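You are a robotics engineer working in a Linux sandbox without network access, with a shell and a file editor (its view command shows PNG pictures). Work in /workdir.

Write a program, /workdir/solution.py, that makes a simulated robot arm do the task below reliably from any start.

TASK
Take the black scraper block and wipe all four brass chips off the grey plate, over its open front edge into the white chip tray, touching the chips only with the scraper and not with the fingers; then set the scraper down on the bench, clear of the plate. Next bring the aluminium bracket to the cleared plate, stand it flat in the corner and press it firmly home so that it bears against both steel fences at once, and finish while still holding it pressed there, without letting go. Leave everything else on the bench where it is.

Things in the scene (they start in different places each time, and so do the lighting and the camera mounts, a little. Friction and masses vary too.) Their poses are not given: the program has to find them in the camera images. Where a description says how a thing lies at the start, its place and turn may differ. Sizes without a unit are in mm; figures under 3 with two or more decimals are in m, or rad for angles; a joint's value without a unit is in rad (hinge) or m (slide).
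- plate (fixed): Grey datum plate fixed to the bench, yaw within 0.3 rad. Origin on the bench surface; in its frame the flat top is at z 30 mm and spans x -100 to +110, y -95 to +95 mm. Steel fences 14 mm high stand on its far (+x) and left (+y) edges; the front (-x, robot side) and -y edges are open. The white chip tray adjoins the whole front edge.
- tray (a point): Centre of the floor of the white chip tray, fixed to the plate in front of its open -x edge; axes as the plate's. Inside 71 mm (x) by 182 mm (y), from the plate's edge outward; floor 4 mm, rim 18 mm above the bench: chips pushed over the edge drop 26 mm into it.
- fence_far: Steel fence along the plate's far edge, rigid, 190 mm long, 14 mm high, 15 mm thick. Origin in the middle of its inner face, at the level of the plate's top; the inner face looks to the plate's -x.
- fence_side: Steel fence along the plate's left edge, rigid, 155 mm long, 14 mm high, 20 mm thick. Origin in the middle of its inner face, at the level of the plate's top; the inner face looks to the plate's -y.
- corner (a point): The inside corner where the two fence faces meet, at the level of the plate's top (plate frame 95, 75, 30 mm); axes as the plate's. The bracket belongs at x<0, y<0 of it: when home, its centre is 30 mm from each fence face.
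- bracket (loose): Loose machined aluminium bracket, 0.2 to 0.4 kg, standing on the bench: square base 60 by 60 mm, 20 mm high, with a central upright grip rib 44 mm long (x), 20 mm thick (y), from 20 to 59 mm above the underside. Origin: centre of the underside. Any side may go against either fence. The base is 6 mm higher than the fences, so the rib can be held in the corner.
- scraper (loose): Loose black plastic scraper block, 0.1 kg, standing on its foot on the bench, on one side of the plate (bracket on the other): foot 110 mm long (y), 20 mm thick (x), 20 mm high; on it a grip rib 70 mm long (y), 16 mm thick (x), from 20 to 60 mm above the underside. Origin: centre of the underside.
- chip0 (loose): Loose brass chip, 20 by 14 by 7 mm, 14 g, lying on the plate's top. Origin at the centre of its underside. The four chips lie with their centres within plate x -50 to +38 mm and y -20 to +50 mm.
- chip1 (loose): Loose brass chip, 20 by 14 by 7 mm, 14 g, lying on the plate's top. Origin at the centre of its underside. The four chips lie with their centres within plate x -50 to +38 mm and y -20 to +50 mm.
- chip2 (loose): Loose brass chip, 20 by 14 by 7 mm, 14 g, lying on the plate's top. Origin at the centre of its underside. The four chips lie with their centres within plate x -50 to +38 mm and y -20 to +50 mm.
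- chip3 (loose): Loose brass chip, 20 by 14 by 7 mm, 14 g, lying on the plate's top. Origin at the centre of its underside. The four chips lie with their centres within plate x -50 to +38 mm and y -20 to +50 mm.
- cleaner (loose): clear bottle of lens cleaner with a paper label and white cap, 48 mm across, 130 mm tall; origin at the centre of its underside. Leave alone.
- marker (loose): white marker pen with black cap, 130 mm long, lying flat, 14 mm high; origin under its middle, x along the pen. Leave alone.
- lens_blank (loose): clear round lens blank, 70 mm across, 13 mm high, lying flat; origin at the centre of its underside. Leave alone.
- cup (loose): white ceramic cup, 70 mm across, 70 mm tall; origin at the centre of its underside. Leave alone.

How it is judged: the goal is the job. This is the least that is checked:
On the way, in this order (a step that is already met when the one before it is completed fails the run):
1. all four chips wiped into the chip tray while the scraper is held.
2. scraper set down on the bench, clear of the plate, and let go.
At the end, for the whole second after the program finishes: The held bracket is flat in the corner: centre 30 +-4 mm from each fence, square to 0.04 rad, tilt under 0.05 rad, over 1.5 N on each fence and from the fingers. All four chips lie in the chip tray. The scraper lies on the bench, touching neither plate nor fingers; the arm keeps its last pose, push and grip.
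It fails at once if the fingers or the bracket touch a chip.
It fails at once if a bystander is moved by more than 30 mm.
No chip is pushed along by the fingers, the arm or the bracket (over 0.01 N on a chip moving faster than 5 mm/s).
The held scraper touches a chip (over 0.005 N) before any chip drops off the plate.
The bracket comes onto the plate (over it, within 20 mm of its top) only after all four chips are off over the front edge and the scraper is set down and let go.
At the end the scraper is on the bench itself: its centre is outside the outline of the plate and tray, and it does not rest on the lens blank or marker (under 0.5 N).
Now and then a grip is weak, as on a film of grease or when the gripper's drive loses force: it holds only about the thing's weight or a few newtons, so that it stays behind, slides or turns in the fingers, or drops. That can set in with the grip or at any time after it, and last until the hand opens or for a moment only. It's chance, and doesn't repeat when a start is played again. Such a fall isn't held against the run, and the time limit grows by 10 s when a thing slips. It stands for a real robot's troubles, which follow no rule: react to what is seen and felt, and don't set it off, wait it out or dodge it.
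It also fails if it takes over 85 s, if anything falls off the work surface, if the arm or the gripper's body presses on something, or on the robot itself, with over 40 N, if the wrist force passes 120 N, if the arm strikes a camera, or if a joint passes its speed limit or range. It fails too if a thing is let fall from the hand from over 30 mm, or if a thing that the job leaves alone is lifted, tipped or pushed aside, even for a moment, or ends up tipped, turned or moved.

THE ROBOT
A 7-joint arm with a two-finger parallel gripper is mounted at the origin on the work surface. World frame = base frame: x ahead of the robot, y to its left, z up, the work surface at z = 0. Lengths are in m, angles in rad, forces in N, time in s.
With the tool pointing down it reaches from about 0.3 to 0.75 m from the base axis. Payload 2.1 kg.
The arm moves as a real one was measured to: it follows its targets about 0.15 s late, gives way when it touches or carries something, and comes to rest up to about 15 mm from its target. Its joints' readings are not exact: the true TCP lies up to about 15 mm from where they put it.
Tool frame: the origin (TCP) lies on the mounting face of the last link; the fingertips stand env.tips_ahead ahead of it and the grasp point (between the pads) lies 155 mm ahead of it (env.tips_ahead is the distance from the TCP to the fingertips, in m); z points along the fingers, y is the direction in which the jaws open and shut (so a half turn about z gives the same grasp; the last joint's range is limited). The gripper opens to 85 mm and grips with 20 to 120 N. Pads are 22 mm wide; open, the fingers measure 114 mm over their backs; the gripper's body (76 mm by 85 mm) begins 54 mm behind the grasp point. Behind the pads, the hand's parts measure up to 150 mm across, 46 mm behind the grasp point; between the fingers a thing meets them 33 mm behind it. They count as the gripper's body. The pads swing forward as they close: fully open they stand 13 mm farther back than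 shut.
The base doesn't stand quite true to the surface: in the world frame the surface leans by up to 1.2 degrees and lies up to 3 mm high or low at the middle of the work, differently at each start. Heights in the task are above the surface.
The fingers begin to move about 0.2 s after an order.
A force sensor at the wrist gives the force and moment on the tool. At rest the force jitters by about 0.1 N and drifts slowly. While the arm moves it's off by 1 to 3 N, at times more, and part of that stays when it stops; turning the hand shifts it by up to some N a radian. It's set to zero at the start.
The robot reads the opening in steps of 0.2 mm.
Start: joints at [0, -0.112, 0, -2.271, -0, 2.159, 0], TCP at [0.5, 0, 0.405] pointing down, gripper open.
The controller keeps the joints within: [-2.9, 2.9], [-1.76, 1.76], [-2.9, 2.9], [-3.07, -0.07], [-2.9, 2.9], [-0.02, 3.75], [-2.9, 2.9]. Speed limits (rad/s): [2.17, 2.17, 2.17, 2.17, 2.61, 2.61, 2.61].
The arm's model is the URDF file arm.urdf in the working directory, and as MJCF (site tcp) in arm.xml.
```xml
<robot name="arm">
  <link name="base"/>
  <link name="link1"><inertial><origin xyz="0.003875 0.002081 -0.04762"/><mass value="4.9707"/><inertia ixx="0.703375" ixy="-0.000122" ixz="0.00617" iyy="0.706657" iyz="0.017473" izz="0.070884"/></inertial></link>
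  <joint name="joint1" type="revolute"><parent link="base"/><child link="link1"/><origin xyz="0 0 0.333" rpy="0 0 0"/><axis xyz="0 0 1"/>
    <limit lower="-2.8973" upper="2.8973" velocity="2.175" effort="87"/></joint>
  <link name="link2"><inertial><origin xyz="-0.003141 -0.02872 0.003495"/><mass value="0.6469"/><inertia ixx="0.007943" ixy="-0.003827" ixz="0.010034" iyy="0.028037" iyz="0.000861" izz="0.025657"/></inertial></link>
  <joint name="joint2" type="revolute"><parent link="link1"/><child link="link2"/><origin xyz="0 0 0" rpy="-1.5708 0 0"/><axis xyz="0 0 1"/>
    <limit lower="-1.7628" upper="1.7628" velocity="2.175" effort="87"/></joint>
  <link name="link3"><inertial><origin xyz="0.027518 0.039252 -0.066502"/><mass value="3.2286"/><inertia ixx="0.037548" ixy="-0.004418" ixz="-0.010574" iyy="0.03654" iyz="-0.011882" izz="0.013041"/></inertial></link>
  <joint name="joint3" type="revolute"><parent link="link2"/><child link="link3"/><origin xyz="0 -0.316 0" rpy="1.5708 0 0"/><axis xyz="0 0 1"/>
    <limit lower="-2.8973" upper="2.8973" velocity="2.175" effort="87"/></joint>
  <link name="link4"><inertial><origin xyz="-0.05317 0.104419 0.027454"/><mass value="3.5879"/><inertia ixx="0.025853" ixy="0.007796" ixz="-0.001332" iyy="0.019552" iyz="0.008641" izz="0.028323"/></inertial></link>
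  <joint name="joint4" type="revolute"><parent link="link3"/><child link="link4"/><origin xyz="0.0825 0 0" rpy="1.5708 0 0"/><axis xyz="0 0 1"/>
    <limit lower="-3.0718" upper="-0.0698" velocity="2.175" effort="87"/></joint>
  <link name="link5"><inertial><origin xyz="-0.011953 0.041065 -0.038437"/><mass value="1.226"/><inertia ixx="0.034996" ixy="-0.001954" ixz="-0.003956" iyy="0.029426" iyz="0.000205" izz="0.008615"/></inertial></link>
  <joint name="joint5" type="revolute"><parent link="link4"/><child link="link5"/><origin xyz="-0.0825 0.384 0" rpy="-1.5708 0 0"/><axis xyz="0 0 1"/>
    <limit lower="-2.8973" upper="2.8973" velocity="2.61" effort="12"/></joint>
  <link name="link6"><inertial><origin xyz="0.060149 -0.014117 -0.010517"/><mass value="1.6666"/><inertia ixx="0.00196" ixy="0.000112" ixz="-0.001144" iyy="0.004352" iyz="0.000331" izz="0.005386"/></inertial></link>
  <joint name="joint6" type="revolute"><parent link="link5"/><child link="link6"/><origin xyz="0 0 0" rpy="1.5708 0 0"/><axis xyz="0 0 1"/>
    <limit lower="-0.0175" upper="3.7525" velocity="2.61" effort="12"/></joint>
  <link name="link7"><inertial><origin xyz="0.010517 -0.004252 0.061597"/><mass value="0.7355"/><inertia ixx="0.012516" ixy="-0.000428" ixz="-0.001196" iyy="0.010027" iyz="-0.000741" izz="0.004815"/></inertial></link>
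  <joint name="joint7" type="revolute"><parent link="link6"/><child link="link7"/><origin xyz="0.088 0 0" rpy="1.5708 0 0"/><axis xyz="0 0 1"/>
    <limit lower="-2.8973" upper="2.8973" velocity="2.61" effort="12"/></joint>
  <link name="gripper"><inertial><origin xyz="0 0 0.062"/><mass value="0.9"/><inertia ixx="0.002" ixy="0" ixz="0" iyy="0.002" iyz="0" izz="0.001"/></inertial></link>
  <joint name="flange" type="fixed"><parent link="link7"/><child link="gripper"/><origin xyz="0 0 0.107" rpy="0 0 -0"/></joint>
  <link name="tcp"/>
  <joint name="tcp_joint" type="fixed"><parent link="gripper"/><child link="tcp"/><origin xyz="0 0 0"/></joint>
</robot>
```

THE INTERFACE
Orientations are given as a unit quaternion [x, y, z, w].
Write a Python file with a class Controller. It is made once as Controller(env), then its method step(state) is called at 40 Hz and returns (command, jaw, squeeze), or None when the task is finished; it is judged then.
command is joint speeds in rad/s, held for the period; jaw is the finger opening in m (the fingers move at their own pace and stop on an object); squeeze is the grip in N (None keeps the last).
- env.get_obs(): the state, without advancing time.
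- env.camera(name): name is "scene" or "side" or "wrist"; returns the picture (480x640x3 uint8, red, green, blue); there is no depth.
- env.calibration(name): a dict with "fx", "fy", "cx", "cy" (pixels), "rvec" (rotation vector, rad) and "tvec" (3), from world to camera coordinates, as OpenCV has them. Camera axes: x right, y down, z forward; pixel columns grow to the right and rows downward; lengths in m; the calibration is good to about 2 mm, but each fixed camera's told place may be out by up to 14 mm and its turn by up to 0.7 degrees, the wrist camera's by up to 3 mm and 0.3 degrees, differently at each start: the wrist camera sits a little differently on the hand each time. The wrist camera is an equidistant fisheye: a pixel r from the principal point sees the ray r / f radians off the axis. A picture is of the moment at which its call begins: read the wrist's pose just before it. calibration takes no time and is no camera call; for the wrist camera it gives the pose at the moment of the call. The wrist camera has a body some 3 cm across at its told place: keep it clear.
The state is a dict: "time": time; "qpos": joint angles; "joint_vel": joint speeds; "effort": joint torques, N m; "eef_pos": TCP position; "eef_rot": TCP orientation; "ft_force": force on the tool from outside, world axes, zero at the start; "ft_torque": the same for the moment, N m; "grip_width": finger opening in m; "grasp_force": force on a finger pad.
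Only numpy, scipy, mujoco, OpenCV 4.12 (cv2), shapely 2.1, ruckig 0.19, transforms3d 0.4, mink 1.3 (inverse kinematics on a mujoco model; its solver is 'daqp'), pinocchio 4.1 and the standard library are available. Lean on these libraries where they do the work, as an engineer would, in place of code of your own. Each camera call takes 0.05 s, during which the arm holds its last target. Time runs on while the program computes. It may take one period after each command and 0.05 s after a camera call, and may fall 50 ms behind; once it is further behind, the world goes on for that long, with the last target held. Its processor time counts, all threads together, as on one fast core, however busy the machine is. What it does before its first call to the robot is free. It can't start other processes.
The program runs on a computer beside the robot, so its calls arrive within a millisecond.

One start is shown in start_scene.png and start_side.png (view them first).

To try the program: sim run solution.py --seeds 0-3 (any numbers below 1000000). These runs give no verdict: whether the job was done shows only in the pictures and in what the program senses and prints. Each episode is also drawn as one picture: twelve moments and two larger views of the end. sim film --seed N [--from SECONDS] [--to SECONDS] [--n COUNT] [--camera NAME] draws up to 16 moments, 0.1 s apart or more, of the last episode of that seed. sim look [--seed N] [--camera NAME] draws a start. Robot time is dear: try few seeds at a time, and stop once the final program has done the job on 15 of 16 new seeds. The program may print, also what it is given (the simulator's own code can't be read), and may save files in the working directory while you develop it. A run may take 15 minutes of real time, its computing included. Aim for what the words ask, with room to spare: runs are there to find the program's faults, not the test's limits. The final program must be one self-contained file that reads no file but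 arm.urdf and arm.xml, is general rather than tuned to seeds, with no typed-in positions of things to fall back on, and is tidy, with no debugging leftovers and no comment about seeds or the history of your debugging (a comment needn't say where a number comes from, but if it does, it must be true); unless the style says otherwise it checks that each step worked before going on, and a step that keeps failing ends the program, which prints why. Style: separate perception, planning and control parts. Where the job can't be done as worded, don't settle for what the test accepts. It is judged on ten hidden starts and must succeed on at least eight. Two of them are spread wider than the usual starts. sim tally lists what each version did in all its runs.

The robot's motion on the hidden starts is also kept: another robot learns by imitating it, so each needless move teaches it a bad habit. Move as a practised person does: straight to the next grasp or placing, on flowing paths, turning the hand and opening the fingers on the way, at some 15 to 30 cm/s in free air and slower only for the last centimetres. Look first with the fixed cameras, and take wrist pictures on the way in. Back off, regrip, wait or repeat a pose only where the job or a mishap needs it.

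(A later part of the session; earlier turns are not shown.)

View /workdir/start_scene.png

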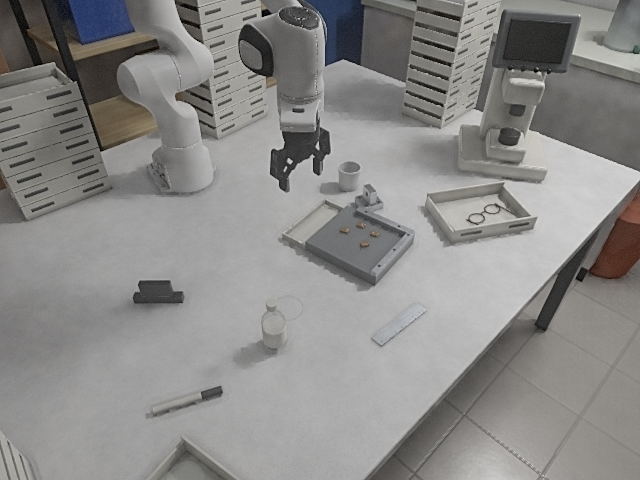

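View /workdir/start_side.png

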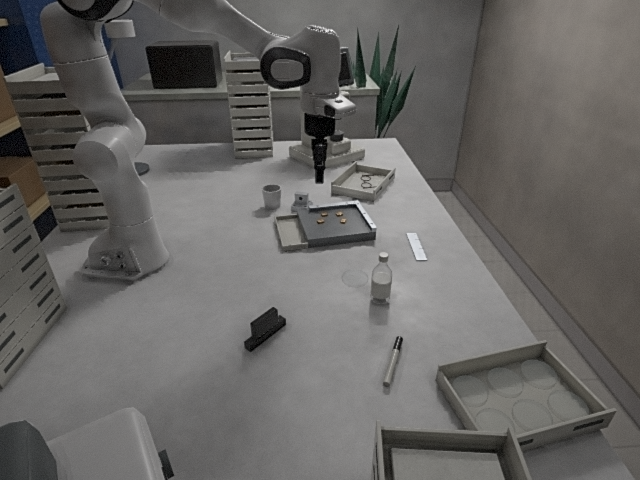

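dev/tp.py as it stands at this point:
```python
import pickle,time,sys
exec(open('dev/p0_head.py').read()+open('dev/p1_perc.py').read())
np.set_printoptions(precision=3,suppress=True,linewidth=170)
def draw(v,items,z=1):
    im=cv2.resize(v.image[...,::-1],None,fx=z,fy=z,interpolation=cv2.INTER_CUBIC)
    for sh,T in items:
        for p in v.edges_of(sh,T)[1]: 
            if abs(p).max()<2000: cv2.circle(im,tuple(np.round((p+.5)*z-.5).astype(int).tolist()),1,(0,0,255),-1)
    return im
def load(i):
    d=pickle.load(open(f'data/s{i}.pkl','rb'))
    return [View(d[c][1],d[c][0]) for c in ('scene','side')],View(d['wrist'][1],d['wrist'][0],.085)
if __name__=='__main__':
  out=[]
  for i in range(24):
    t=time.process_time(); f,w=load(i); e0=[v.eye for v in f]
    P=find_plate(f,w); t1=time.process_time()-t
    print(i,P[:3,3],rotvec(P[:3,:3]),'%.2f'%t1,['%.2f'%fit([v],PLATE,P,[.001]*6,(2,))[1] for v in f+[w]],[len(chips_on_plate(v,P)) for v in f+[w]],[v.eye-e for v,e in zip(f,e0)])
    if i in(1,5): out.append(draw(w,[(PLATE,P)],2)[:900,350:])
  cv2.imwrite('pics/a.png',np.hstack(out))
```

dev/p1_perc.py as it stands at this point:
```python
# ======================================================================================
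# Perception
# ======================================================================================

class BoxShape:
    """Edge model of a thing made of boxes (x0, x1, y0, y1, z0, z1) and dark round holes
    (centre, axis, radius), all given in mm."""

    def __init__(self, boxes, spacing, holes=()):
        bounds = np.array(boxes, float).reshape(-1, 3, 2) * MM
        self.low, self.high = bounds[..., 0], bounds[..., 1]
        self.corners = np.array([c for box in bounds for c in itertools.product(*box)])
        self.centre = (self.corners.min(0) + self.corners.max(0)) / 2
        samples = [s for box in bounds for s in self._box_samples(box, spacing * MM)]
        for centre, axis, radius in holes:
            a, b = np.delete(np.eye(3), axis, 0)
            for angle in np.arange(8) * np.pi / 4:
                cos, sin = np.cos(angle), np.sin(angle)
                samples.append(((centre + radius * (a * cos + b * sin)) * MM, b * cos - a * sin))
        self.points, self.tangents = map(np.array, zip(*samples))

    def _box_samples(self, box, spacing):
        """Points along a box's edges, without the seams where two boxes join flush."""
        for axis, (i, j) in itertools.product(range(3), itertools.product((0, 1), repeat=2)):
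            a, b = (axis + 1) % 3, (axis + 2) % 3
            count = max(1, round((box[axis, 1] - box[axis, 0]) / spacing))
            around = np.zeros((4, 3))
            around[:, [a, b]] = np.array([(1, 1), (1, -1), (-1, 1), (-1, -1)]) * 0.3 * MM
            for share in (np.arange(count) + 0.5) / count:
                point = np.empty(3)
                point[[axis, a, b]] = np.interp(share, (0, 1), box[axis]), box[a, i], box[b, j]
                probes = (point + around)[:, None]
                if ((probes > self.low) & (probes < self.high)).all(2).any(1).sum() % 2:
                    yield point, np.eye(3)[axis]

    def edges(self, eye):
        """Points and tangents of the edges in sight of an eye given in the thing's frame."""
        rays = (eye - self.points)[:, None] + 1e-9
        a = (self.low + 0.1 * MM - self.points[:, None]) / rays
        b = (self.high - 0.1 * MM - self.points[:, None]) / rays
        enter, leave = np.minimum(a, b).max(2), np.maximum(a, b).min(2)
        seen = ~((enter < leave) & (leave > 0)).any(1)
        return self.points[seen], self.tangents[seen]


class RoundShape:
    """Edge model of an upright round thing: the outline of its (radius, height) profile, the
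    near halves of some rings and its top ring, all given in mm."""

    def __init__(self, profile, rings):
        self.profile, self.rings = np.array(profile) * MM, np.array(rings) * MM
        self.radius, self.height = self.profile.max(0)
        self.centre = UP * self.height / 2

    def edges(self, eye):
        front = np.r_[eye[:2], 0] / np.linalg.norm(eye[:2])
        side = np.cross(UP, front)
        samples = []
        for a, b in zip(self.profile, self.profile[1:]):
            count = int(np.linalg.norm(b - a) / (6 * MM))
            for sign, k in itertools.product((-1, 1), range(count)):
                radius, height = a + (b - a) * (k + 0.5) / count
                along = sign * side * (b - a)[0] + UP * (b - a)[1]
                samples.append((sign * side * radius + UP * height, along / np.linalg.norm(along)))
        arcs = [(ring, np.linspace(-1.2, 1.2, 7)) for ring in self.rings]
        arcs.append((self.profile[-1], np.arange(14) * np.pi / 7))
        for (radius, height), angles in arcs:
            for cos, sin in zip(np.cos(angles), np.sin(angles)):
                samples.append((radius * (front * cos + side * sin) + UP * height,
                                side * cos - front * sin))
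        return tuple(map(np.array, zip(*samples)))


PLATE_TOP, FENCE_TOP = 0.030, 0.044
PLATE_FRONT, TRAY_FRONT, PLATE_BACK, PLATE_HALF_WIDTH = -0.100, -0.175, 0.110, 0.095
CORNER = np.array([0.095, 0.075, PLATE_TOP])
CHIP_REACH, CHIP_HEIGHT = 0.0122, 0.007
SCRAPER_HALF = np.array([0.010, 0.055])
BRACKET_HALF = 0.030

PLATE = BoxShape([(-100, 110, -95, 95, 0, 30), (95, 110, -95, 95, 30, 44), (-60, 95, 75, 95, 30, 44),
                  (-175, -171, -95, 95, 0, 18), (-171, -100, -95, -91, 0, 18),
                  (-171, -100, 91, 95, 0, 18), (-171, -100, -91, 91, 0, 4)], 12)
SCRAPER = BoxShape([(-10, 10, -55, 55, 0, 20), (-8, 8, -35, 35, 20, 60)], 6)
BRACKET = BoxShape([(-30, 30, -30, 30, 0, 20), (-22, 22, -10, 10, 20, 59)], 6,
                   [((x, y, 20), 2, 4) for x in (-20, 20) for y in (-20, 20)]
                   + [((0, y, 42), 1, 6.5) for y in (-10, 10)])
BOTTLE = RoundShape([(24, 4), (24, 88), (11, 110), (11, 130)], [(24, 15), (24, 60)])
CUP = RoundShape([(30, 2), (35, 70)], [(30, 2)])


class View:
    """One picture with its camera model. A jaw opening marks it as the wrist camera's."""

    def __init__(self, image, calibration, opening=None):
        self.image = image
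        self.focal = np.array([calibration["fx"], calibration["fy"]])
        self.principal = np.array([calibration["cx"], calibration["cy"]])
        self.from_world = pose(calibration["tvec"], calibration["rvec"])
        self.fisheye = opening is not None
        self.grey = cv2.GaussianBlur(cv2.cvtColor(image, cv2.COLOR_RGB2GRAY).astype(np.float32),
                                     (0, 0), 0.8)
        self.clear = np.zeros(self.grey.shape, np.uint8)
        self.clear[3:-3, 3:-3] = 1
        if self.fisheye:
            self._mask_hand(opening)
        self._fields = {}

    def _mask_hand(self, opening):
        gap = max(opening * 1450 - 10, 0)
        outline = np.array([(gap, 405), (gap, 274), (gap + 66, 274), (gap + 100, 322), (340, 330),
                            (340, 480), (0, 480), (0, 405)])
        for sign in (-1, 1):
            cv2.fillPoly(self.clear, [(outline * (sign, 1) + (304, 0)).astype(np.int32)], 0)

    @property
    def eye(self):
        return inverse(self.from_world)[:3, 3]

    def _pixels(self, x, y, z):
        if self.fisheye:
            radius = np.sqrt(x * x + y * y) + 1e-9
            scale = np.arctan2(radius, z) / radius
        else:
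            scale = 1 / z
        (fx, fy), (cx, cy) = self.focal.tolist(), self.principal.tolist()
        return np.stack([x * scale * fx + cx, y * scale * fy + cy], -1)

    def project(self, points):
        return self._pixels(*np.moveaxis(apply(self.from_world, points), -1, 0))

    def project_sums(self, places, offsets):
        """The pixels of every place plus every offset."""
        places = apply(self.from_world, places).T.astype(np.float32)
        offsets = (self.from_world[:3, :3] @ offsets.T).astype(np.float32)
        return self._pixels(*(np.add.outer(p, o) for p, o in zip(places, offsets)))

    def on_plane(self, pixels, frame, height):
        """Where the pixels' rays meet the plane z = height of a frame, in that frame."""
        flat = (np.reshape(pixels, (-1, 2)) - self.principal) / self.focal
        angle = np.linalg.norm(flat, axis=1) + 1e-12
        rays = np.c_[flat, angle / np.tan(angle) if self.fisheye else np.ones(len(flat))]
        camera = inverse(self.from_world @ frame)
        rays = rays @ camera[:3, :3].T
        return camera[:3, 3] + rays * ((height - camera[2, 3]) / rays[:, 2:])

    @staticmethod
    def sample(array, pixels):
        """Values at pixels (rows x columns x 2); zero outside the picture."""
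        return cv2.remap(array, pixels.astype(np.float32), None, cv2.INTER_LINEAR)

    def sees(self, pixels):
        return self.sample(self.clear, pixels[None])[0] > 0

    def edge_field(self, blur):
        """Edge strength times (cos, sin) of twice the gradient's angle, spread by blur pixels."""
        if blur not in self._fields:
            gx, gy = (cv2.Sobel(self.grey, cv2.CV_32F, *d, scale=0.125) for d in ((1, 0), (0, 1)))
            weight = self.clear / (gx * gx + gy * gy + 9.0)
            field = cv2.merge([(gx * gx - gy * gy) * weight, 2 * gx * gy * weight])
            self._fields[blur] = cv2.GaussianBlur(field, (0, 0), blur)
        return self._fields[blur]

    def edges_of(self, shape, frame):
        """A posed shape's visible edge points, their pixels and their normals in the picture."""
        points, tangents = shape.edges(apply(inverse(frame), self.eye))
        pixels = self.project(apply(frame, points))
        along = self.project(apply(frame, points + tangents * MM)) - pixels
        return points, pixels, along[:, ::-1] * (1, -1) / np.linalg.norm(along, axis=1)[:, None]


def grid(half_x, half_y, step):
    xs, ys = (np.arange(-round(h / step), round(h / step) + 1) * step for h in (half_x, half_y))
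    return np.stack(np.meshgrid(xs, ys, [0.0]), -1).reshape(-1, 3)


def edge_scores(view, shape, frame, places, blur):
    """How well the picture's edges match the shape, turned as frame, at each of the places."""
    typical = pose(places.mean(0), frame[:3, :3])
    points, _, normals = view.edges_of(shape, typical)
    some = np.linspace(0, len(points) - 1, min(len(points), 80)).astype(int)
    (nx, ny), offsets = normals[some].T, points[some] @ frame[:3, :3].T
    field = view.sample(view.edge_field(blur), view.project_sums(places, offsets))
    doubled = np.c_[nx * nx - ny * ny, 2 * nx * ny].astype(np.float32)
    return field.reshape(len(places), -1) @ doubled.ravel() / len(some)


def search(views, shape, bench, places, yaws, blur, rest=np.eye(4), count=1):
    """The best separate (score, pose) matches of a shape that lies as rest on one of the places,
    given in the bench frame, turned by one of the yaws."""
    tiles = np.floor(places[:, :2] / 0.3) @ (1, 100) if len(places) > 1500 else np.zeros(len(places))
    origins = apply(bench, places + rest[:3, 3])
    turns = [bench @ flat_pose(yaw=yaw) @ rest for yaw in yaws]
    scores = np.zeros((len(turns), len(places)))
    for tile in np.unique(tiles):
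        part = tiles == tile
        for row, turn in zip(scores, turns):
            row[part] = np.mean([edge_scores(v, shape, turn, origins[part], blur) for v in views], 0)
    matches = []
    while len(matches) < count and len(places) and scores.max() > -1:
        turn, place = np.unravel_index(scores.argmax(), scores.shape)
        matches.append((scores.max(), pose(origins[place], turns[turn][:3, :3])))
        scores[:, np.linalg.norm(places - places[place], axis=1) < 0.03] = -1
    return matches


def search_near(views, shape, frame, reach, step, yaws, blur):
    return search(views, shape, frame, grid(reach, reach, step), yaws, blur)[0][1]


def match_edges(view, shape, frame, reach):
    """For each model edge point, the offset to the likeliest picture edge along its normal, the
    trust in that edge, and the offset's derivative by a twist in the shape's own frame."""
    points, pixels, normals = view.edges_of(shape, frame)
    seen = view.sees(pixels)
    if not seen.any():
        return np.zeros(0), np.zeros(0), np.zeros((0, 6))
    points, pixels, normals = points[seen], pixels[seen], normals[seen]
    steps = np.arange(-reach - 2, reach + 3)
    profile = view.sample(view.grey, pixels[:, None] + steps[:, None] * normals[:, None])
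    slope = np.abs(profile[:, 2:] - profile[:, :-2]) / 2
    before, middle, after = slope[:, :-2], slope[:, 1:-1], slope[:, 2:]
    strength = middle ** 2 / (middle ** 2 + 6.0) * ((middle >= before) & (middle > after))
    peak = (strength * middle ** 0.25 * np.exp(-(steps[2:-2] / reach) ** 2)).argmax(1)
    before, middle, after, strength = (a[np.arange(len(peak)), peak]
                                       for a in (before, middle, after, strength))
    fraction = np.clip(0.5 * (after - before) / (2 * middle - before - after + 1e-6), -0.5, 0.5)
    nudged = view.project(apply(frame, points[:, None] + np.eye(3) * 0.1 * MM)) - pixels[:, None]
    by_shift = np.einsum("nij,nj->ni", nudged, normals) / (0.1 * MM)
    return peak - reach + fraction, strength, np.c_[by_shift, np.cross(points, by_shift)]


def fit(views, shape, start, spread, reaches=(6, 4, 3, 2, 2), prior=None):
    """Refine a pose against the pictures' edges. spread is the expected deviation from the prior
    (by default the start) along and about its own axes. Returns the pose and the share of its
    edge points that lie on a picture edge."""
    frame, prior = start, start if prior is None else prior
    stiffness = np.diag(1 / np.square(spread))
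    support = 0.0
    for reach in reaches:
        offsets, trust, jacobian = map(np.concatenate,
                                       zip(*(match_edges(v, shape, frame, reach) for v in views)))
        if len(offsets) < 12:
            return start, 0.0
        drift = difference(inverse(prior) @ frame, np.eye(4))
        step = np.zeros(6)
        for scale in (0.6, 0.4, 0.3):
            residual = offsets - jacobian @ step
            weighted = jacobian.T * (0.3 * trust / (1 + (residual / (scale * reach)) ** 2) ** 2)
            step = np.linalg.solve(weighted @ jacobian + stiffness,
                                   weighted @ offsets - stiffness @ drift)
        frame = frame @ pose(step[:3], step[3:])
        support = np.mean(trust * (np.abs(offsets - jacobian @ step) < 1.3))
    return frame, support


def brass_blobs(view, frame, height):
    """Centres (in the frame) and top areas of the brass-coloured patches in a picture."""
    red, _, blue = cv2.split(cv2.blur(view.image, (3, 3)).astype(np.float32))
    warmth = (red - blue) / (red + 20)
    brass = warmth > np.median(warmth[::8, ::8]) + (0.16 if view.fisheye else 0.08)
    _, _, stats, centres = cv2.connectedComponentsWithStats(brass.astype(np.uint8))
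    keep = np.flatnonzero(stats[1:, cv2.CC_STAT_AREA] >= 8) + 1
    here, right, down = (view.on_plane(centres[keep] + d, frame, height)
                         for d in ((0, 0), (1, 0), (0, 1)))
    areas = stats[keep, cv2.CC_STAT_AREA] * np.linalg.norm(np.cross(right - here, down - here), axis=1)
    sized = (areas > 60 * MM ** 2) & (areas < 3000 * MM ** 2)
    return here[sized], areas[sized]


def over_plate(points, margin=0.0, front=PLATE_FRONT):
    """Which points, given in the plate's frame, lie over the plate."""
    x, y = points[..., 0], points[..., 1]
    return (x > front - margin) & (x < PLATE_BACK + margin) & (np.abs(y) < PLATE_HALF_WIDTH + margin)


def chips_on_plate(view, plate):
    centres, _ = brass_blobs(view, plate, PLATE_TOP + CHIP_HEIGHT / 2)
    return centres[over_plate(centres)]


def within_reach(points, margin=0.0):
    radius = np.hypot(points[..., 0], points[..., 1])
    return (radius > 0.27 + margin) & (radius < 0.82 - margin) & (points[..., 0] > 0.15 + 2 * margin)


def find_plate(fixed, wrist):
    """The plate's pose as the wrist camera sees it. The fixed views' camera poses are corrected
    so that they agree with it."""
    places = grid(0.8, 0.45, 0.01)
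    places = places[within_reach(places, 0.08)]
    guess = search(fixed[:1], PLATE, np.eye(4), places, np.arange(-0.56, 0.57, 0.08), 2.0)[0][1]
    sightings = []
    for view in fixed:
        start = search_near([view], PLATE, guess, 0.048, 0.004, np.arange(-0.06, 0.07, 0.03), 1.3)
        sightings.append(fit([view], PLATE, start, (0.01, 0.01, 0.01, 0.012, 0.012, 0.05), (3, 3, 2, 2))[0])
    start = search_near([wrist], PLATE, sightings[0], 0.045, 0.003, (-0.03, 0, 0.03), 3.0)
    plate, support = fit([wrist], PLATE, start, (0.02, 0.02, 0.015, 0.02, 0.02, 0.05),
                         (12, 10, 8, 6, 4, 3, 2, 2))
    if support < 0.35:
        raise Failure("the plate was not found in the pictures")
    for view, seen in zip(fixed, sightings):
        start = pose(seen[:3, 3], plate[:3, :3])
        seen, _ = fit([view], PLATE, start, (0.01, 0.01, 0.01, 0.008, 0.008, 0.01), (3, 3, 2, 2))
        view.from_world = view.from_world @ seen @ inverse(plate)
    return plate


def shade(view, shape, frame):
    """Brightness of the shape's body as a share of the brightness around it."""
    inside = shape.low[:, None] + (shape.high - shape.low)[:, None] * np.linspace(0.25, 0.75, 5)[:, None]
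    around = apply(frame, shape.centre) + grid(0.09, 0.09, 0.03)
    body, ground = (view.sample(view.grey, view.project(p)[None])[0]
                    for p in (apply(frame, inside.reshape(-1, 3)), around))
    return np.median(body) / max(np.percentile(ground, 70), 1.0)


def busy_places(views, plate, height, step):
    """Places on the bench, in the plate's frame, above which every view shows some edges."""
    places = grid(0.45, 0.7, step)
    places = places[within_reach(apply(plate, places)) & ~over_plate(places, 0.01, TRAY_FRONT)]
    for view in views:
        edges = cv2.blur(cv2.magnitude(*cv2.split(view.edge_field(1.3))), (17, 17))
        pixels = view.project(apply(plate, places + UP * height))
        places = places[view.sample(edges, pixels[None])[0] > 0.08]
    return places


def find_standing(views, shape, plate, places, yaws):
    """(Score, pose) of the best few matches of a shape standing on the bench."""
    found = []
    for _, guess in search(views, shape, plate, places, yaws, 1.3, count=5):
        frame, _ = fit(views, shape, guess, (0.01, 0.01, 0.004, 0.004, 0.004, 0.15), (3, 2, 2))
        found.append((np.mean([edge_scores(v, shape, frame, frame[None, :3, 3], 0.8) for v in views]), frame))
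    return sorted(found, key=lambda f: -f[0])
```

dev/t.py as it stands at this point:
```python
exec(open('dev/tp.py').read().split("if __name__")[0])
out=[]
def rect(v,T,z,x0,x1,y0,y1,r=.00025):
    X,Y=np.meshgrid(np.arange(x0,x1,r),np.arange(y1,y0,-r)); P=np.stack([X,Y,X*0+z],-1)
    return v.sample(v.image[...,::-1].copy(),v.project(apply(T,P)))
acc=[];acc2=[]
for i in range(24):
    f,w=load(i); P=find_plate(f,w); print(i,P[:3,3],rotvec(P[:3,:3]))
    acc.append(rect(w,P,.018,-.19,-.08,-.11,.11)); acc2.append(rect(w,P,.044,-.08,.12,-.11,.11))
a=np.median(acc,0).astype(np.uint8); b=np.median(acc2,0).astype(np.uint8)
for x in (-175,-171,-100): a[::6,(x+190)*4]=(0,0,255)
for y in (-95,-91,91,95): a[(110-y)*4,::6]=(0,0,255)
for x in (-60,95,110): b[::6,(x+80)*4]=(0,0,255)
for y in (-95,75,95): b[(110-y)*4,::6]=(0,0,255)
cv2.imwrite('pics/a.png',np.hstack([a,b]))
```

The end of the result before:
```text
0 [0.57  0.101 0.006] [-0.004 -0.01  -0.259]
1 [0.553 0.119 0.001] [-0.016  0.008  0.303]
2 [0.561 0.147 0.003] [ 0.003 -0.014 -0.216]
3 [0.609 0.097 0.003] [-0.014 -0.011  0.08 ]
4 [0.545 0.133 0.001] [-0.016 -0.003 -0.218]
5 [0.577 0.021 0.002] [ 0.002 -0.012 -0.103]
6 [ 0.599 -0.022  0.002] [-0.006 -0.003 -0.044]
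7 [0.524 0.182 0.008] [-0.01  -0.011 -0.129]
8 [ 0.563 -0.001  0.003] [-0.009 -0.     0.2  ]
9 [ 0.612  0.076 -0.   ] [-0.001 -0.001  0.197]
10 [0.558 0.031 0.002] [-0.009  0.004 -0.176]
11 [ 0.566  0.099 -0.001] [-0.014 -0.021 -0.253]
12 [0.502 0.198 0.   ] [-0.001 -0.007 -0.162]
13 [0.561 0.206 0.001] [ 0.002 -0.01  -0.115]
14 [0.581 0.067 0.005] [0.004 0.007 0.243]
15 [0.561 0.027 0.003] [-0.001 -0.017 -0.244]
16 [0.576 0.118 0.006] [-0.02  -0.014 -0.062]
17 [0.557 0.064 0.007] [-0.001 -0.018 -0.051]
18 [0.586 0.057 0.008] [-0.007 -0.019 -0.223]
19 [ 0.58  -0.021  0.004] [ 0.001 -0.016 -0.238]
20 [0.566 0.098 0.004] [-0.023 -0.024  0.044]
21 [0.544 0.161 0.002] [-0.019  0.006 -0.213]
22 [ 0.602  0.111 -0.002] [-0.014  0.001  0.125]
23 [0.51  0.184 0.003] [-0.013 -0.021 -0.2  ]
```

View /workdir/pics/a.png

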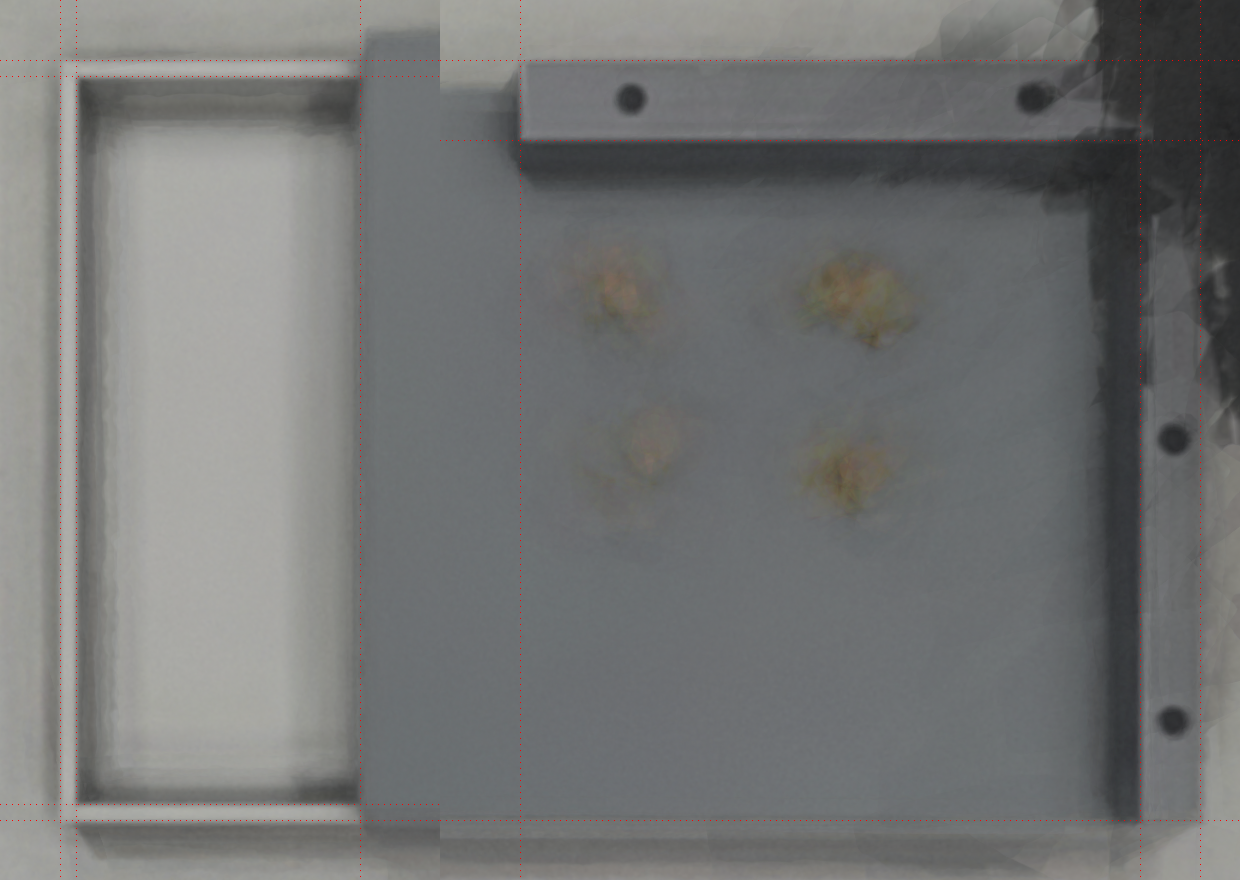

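```bash
cd /workdir; python - <<'E'
s=open('dev/p1_perc.py').read()
s=s.replace("(-171, -100, -91, 91, 0, 4)], 12)","(-171, -100, -91, 91, 0, 4)], 12,\n                 [((x, 85, 44), 2, 3.6) for x in (-32.5, 67.5)]\n                 + [((102.5, y, 44), 2, 3.6) for y in (-70, 0, 70)])")
s=s.replace('''    start = search_near([wrist], PLATE, sightings[0], 0.045, 0.003, (-0.03, 0, 0.03), 3.0)
    plate, support = fit([wrist], PLATE, start, (0.02, 0.02, 0.015, 0.02, 0.02, 0.05),
                         (12, 10, 8, 6, 4, 3, 2, 2))
''','''    rough = search_near([wrist], PLATE, sightings[0], 0.045, 0.003, (-0.03, 0, 0.03), 3.0)
    starts = [search_near([wrist], PLATE, shifted(rough, UP * dz), 0.012, 0.001, (-0.015, 0, 0.015), 1.3)
              for dz in np.arange(-15, 16, 5) * MM]
    plate, support = max((fit([wrist], PLATE, start, (0.02, 0.02, 0.015, 0.02, 0.02, 0.05),
                              (5, 4, 3, 3, 2, 2)) for start in starts), key=lambda f: f[1])
''')
open('dev/p1_perc.py','w').write(s)
E
cat > dev/t.py <<'E'
exec(open('dev/tp.py').read().split("if __name__")[0])
out=[]
for i in range(24):
    t=time.process_time();f,w=load(i); P=find_plate(f,w); t1=time.process_time()
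    print(i,P[:3,3],rotvec(P[:3,:3]),'%.2f'%fit([w],PLATE,P,[.001]*6,(2,))[1],'%.2f'%(t1-t))
    pl=busy_places(f,P,.03,.005); row=[]
    for n,sh,y in (('scr',SCRAPER,np.arange(24)*np.pi/24),('bra',BRACKET,np.arange(16)*np.pi/16),('bot',BOTTLE,[0]),('cup',CUP,[0])):
        t=time.process_time()
        p=pl if n in('scr','bra') else grid(.45,.7,.004)
        if n in ('bot','cup'): p=p[within_reach(apply(P,p),-.05)&~over_plate(p,.02,TRAY_FRONT)]
        r=find_standing(f,sh,P,p,y)
        print('   ',n,len(p),'%.2f'%(time.process_time()-t),r[0][1][:3,3],'z %.4f'%(inverse(P)@r[0][1])[2,3],np.array([a[0] for a in r]),np.array([min(shade(v,sh,a[1]) for v in f) for a in r]) if n in('scr','bra') else r[1][1][:2,3])
        for v in f:
            u=v.project(apply(r[0][1],sh.centre))*2
            row.append(cv2.getRectSubPix(draw(v,[(sh,r[0][1])],2),(120,130),tuple(u)))
    out.append(np.hstack(row))
cv2.imwrite('pics/a.png',np.hstack([np.vstack(out[:12]),np.vstack(out[12:])]))
E
python dev/t.py
```

View /workdir/pics/a.png

```text
0 [0.57  0.101 0.006] [-0.003 -0.012 -0.259] 0.73 0.29
    scr 8558 0.40 [ 0.511 -0.173  0.005] z -0.0020 [0.453 0.354 0.342 0.336 0.332] [0.449 0.609 0.631 0.907 0.777]
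    bra 8558 0.28 [0.425 0.453 0.003] z 0.0002 [0.329 0.223 0.203 0.187 0.181] [0.639 0.61  1.045 0.773 0.825]
    bot 46302 0.62 [ 0.733 -0.249  0.006] z -0.0042 [0.412 0.215 0.184 0.171 0.161] [0.546 0.67 ]
    cup 46302 0.40 [0.325 0.325 0.003] z 0.0009 [0.549 0.291 0.282 0.243 0.237] [0.339 0.3  ]
1 [0.553 0.119 0.002] [-0.011  0.003  0.3  ] 0.83 0.26
    scr 9245 0.43 [ 0.597 -0.278  0.002] z -0.0042 [0.599 0.373 0.352 0.297 0.283] [0.228 0.551 0.685 0.644 0.65 ]
    bra 9245 0.28 [ 0.506  0.478 -0.003] z -0.0005 [0.268 0.224 0.191 0.186 0.168] [0.596 0.652 0.245 0.601 1.014]
    bot 48396 0.53 [ 0.722 -0.241 -0.   ] z -0.0057 [0.571 0.203 0.202 0.198 0.168] [0.357 0.292]
    cup 48396 0.44 [ 0.354  0.308 -0.   ] z 0.0001 [0.5   0.261 0.256 0.243 0.216] [ 0.725 -0.257]
2 [0.561 0.147 0.003] [ 0.004 -0.014 -0.216] 0.80 0.35
    scr 9497 0.43 [ 0.503 -0.237 -0.   ] z -0.0013 [0.439 0.329 0.325 0.315 0.298] [0.27  0.954 0.608 0.681 0.566]
    bra 9497 0.25 [0.613 0.321 0.006] z 0.0022 [0.286 0.209 0.19  0.179 0.179] [0.476 0.652 0.462 0.681 0.815]
    bot 46142 0.45 [ 0.69  -0.283  0.   ] z -0.0037 [0.476 0.229 0.203 0.192 0.183] [ 0.68  -0.312]
    cup 46142 0.42 [ 0.299  0.27  -0.001] z -0.0002 [0.436 0.247 0.237 0.23  0.184] [ 0.68  -0.288]
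3 [0.609 0.097 0.003] [-0.014 -0.012  0.08 ] 0.87 0.26
    scr 11048 0.56 [ 0.617 -0.373  0.008] z -0.0013 [0.487 0.353 0.313 0.305 0.287] [0.332 1.003 0.441 0.709 0.901]
    bra 11048 0.37 [ 0.468  0.486 -0.003] z 0.0003 [0.287 0.18  0.17  0.165 0.118] [0.65  0.656 1.049 0.631 0.77 ]
    bot 46979 0.58 [ 0.662 -0.243  0.007] z -0.0012 [0.483 0.238 0.195 0.18  0.152] [0.37  0.221]
    cup 46979 0.38 [ 0.362  0.246 -0.003] z -0.0005 [0.395 0.238 0.197 0.188 0.183] [ 0.652 -0.245]
4 [0.545 0.133 0.002] [-0.017 -0.003 -0.218] 0.76 0.38
    scr 11723 0.52 [ 0.476 -0.376  0.008] z -0.0018 [0.513 0.333 0.284 0.276 0.264] [0.306 0.916 0.678 0.976 0.701]
    bra 11723 0.35 [ 0.467  0.464 -0.001] z 0.0029 [0.387 0.175 0.161 0.138 0.128] [0.718 1.038 0.647 0.758 0.617]
    bot 47254 0.52 [ 0.703 -0.267  0.004] z -0.0043 [0.357 0.19  0.172 0.163 0.158] [0.521 0.7  ]
    cup 47254 0.40 [ 0.326  0.282 -0.002] z -0.0006 [0.444 0.238 0.21  0.203 0.169] [0.307 0.295]
5 [0.577 0.021 0.002] [ 0.002 -0.012 -0.103] 0.79 0.27
    scr 8761 0.39 [0.695 0.025 0.006] z 0.0027 [0.336 0.326 0.316 0.311 0.296] [0.401 0.393 0.826 0.747 0.67 ]
    bra 8761 0.27 [ 0.423 -0.164 -0.002] z -0.0022 [0.366 0.231 0.222 0.219 0.189] [0.668 0.303 0.999 0.673 0.637]
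    bot 49498 0.56 [ 0.671 -0.201  0.   ] z -0.0024 [0.442 0.216 0.215 0.181 0.167] [0.549 0.639]
    cup 49498 0.40 [ 0.353  0.29  -0.001] z -0.0009 [0.529 0.258 0.254 0.23  0.198] [0.363 0.262]
6 [ 0.599 -0.023  0.008] [-0.003 -0.002 -0.044] 0.84 0.36
    scr 9735 0.45 [0.545 0.465 0.005] z -0.0011 [0.376 0.334 0.314 0.298 0.29 ] [0.304 0.252 0.717 0.644 0.735]
    bra 9735 0.31 [ 0.637 -0.205  0.006] z -0.0021 [0.462 0.199 0.178 0.167 0.119] [0.744 0.733 0.824 0.874 0.701]
    bot 48263 0.52 [ 0.744 -0.176  0.007] z -0.0012 [0.295 0.206 0.185 0.172 0.15 ] [0.54  0.669]
    cup 48263 0.42 [0.37  0.315 0.007] z 0.0001 [0.392 0.239 0.216 0.212 0.211] [ 0.731 -0.183]
7 [0.527 0.183 0.005] [ 0.006 -0.017 -0.129] 0.75 0.35
    scr 8566 0.40 [ 0.454 -0.181  0.002] z -0.0003 [0.502 0.39  0.387 0.361 0.348] [0.288 0.712 0.649 0.719 0.91 ]
    bra 8566 0.28 [0.565 0.41  0.007] z -0.0003 [0.336 0.191 0.183 0.169 0.166] [0.541 0.83  0.88  0.902 0.839]
    bot 47848 0.52 [ 0.708 -0.253  0.006] z -0.0007 [0.447 0.2   0.123 0.123 0.122] [0.553 0.655]
    cup 47848 0.42 [0.29  0.274 0.001] z -0.0010 [0.314 0.241 0.229 0.217 0.176] [ 0.717 -0.249]
8 [ 0.563 -0.001  0.004] [-0.008 -0.002  0.2  ] 0.76 0.25
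    scr 10782 0.49 [0.482 0.317 0.002] z 0.0017 [0.505 0.398 0.36  0.283 0.271] [0.394 0.396 0.892 0.416 0.874]
    bra 10782 0.32 [ 0.485 -0.24   0.005] z 0.0002 [0.408 0.194 0.178 0.134 0.105] [0.812 0.403 1.006 0.995 0.811]
    bot 49497 0.55 [ 0.733 -0.212  0.007] z 0.0014 [0.318 0.17  0.158 0.156 0.154] [0.517 0.284]
    cup 49497 0.40 [0.327 0.313 0.001] z 0.0010 [0.371 0.236 0.211 0.206 0.162] [ 0.722 -0.214]
9 [0.612 0.076 0.   ] [ 0.    -0.001  0.197] 0.81 0.35
    scr 9175 0.40 [0.403 0.299 0.002] z 0.0023 [0.581 0.403 0.381 0.366 0.355] [0.307 0.235 0.369 0.907 0.431]
    bra 9175 0.28 [ 0.511 -0.395  0.002] z 0.0024 [0.412 0.234 0.199 0.198 0.182] [0.73  0.681 1.049 0.702 0.829]
    bot 46987 0.51 [ 0.685 -0.232  0.   ] z 0.0004 [0.456 0.273 0.207 0.186 0.18 ] [0.525 0.689]
    cup 46987 0.40 [ 0.302  0.323 -0.001] z -0.0004 [0.559 0.313 0.256 0.251 0.218] [0.312 0.297]
10 [0.559 0.035 0.003] [-0.004 -0.002 -0.179] 0.77 0.35
    scr 8561 0.41 [ 0.42  -0.284 -0.001] z -0.0046 [0.587 0.366 0.356 0.329 0.309] [0.425 0.67  0.83  0.992 0.431]
    bra 8561 0.28 [0.48  0.403 0.004] z 0.0030 [0.289 0.233 0.226 0.192 0.159] [0.714 0.709 0.451 1.004 0.644]
    bot 49619 0.56 [ 0.728 -0.289  0.003] z -0.0011 [0.375 0.201 0.195 0.19  0.178] [0.323 0.26 ]
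    cup 49619 0.40 [0.326 0.253 0.003] z 0.0013 [0.46  0.285 0.239 0.232 0.217] [0.37  0.213]
11 [ 0.566  0.099 -0.001] [-0.014 -0.022 -0.253] 0.78 0.36
    scr 10746 0.45 [ 0.488  0.308 -0.004] z 0.0016 [0.413 0.328 0.324 0.301 0.296] [0.279 0.5   0.511 0.876 0.558]
    bra 10746 0.30 [ 0.616 -0.168  0.002] z -0.0022 [0.371 0.168 0.167 0.166 0.164] [0.709 0.292 0.803 0.424 0.857]
    bot 46601 0.52 [ 0.69  -0.253  0.006] z -0.0014 [0.345 0.196 0.194 0.149 0.146] [0.545 0.672]
    cup 46601 0.40 [ 0.32   0.286 -0.008] z 0.0007 [0.431 0.214 0.2   0.163 0.16 ] [ 0.683 -0.258]
12 [0.501 0.197 0.001] [ 0.005 -0.016 -0.174] 0.70 0.26
    scr 7536 0.36 [ 0.424 -0.253 -0.   ] z 0.0013 [0.416 0.351 0.282 0.276 0.228] [0.321 0.388 0.99  0.973 0.814]
    bra 7536 0.25 [0.562 0.401 0.004] z 0.0013 [0.245 0.187 0.165 0.153 0.152] [0.753 1.084 0.31  1.065 0.404]
    bot 48008 0.52 [ 0.657 -0.256  0.005] z 0.0029 [0.256 0.241 0.212 0.193 0.149] [ 0.632 -0.24 ]
    cup 48008 0.40 [ 0.657 -0.244  0.002] z 0.0002 [0.275 0.249 0.24  0.209 0.185] [0.262 0.313]
13 [0.561 0.205 0.003] [ 0.001 -0.01  -0.118] 0.83 0.25
    scr 9561 0.41 [ 0.493 -0.193  0.002] z -0.0002 [0.493 0.346 0.302 0.281 0.233] [0.231 0.285 0.687 0.913 0.773]
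    bra 9561 0.29 [0.371 0.466 0.002] z 0.0010 [0.397 0.207 0.204 0.201 0.194] [0.594 0.685 0.659 0.671 0.807]
    bot 45676 0.52 [ 0.7   -0.247  0.003] z -0.0002 [0.435 0.298 0.234 0.214 0.201] [0.543 0.64 ]
    cup 45676 0.40 [0.293 0.304 0.   ] z 0.0003 [0.476 0.317 0.276 0.223 0.217] [ 0.689 -0.25 ]
14 [0.581 0.067 0.003] [-0.007 -0.01   0.247] 0.76 0.27
    scr 7311 0.36 [0.598 0.292 0.003] z 0.0009 [0.514 0.391 0.302 0.281 0.254] [0.366 0.282 0.899 0.653 0.748]
    bra 7311 0.24 [ 0.427 -0.201  0.003] z 0.0003 [0.411 0.195 0.183 0.174 0.154] [0.555 0.429 0.692 0.365 0.59 ]
    bot 48264 0.52 [ 0.701 -0.22   0.005] z -0.0002 [0.362 0.205 0.148 0.123 0.116] [0.553 0.655]
    cup 48264 0.40 [ 0.713 -0.212  0.005] z -0.0005 [0.264 0.218 0.209 0.195 0.191] [0.549 0.672]
15 [0.561 0.027 0.003] [ 0.    -0.019 -0.244] 0.75 0.34
    scr 8033 0.37 [0.441 0.31  0.004] z 0.0040 [0.517 0.357 0.351 0.314 0.297] [0.304 0.299 0.722 0.97  0.853]
    bra 8033 0.26 [ 0.445 -0.208 -0.001] z -0.0026 [0.412 0.205 0.196 0.19  0.17 ] [0.689 0.858 1.005 0.875 0.914]
    bot 48546 0.52 [ 0.711 -0.223  0.001] z -0.0054 [0.427 0.164 0.138 0.135 0.123] [0.548 0.643]
    cup 48546 0.42 [0.362 0.289 0.001] z 0.0017 [0.366 0.289 0.229 0.168 0.167] [ 0.717 -0.226]
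16 [0.576 0.118 0.006] [-0.02  -0.012 -0.062] 0.74 0.37
    scr 9533 0.42 [ 0.358 -0.335  0.011] z -0.0012 [0.487 0.327 0.315 0.309 0.296] [0.254 0.215 0.591 0.847 0.589]
    bra 9533 0.29 [0.464 0.397 0.002] z 0.0024 [0.381 0.197 0.194 0.192 0.189] [0.707 0.305 0.98  0.871 0.942]
    bot 48158 0.55 [ 0.669 -0.22   0.011] z -0.0030 [0.415 0.169 0.159 0.13  0.123] [0.533 0.682]
    cup 48158 0.42 [0.368 0.277 0.   ] z -0.0004 [0.297 0.244 0.195 0.184 0.183] [ 0.663 -0.224]
17 [0.557 0.063 0.007] [ 0.001 -0.017 -0.053] 0.79 0.24
    scr 9265 0.46 [0.438 0.401 0.007] z 0.0019 [0.526 0.357 0.356 0.322 0.305] [0.307 0.24  0.529 0.64  0.434]
    bra 9265 0.31 [ 0.46  -0.388  0.001] z -0.0041 [0.435 0.206 0.202 0.19  0.183] [0.613 0.99  0.664 0.746 0.793]
    bot 50533 0.62 [ 0.701 -0.24   0.006] z -0.0034 [0.532 0.213 0.178 0.174 0.167] [0.542 0.661]
    cup 50533 0.48 [0.359 0.283 0.004] z 0.0004 [0.524 0.292 0.252 0.207 0.176] [ 0.706 -0.255]
18 [0.586 0.057 0.008] [-0.008 -0.019 -0.223] 0.77 0.36
    scr 10792 0.54 [0.562 0.38  0.007] z 0.0023 [0.471 0.32  0.316 0.301 0.291] [0.394 0.775 0.258 0.639 0.93 ]
    bra 10792 0.36 [ 0.506 -0.247  0.006] z -0.0032 [0.446 0.209 0.205 0.175 0.165] [0.623 0.473 1.012 0.701 0.553]
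    bot 47056 0.54 [ 0.718 -0.225  0.011] z -0.0017 [0.374 0.215 0.181 0.165 0.16 ] [0.56  0.656]
    cup 47056 0.37 [0.289 0.281 0.   ] z -0.0002 [0.305 0.243 0.198 0.195 0.169] [ 0.708 -0.227]
19 [ 0.579 -0.021  0.006] [ 0.005  0.003 -0.23 ] 0.76 0.27
    scr 8062 0.39 [0.512 0.486 0.012] z 0.0028 [0.495 0.411 0.352 0.327 0.238] [0.258 0.623 0.972 0.615 0.624]
    bra 8062 0.26 [ 0.476 -0.201  0.004] z -0.0011 [0.436 0.2   0.196 0.172 0.155] [0.763 0.309 0.99  0.261 0.941]
    bot 48503 0.52 [ 0.726 -0.251  0.005] z 0.0004 [0.42  0.201 0.188 0.181 0.161] [0.355 0.236]
    cup 48503 0.41 [0.358 0.245 0.009] z 0.0011 [0.278 0.201 0.193 0.186 0.154] [ 0.717 -0.254]
20 [0.566 0.098 0.004] [-0.022 -0.029  0.044] 0.83 0.36
    scr 12798 0.57 [ 0.552  0.305 -0.001] z -0.0006 [0.554 0.382 0.361 0.313 0.294] [0.268 0.24  0.257 0.763 0.945]
    bra 12798 0.41 [ 0.458 -0.288  0.012] z 0.0030 [0.397 0.276 0.18  0.162 0.152] [0.69  0.297 0.379 0.404 0.711]
    bot 49790 0.60 [ 0.712 -0.231  0.016] z 0.0005 [0.364 0.165 0.155 0.15  0.14 ] [0.324 0.253]
    cup 49790 0.47 [ 0.331  0.26  -0.005] z 0.0012 [0.404 0.223 0.197 0.188 0.164] [ 0.701 -0.232]
21 [0.544 0.161 0.002] [-0.018  0.005 -0.213] 0.71 0.33
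    scr 9597 0.45 [0.471 0.423 0.001] z 0.0031 [0.494 0.356 0.347 0.326 0.299] [0.242 0.25  0.906 0.788 0.746]
    bra 9597 0.31 [ 0.557 -0.313  0.01 ] z 0.0004 [0.305 0.248 0.211 0.188 0.181] [0.581 1.015 0.747 0.359 0.594]
    bot 46602 0.52 [ 0.717 -0.225  0.005] z -0.0021 [0.34  0.269 0.222 0.183 0.151] [ 0.707 -0.252]
    cup 46602 0.43 [0.318 0.274 0.001] z -0.0005 [0.394 0.277 0.252 0.229 0.202] [ 0.612 -0.343]
22 [ 0.602  0.111 -0.001] [-0.014  0.001  0.125] 0.86 0.24
    scr 9676 0.48 [ 0.601  0.357 -0.003] z 0.0018 [0.515 0.395 0.386 0.374 0.302] [0.464 0.656 0.656 0.64  0.726]
    bra 9676 0.33 [ 0.457 -0.28   0.   ] z -0.0039 [0.415 0.226 0.21  0.208 0.161] [0.698 0.895 1.067 0.653 0.822]
    bot 47326 0.58 [ 0.733 -0.243  0.   ] z -0.0033 [0.458 0.217 0.209 0.186 0.173] [ 0.716 -0.29 ]
    cup 47326 0.34 [ 0.305  0.289 -0.005] z -0.0015 [0.422 0.24  0.224 0.221 0.219] [ 0.703 -0.289]
23 [0.51  0.184 0.003] [-0.013 -0.022 -0.2  ] 0.84 0.37
    scr 7298 0.36 [ 0.591 -0.324  0.012] z -0.0003 [0.512 0.356 0.344 0.29  0.277] [0.31  0.867 0.401 0.861 0.761]
    bra 7298 0.26 [0.452 0.374 0.   ] z 0.0009 [0.302 0.18  0.174 0.161 0.139] [0.675 0.4   1.05  0.92  0.735]
    bot 47692 0.53 [ 0.71  -0.197  0.011] z -0.0025 [0.418 0.213 0.191 0.174 0.147] [0.552 0.654]
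    cup 47692 0.45 [ 0.273  0.238 -0.003] z -0.0009 [0.273 0.256 0.246 0.217 0.146] [0.549 0.674]
```

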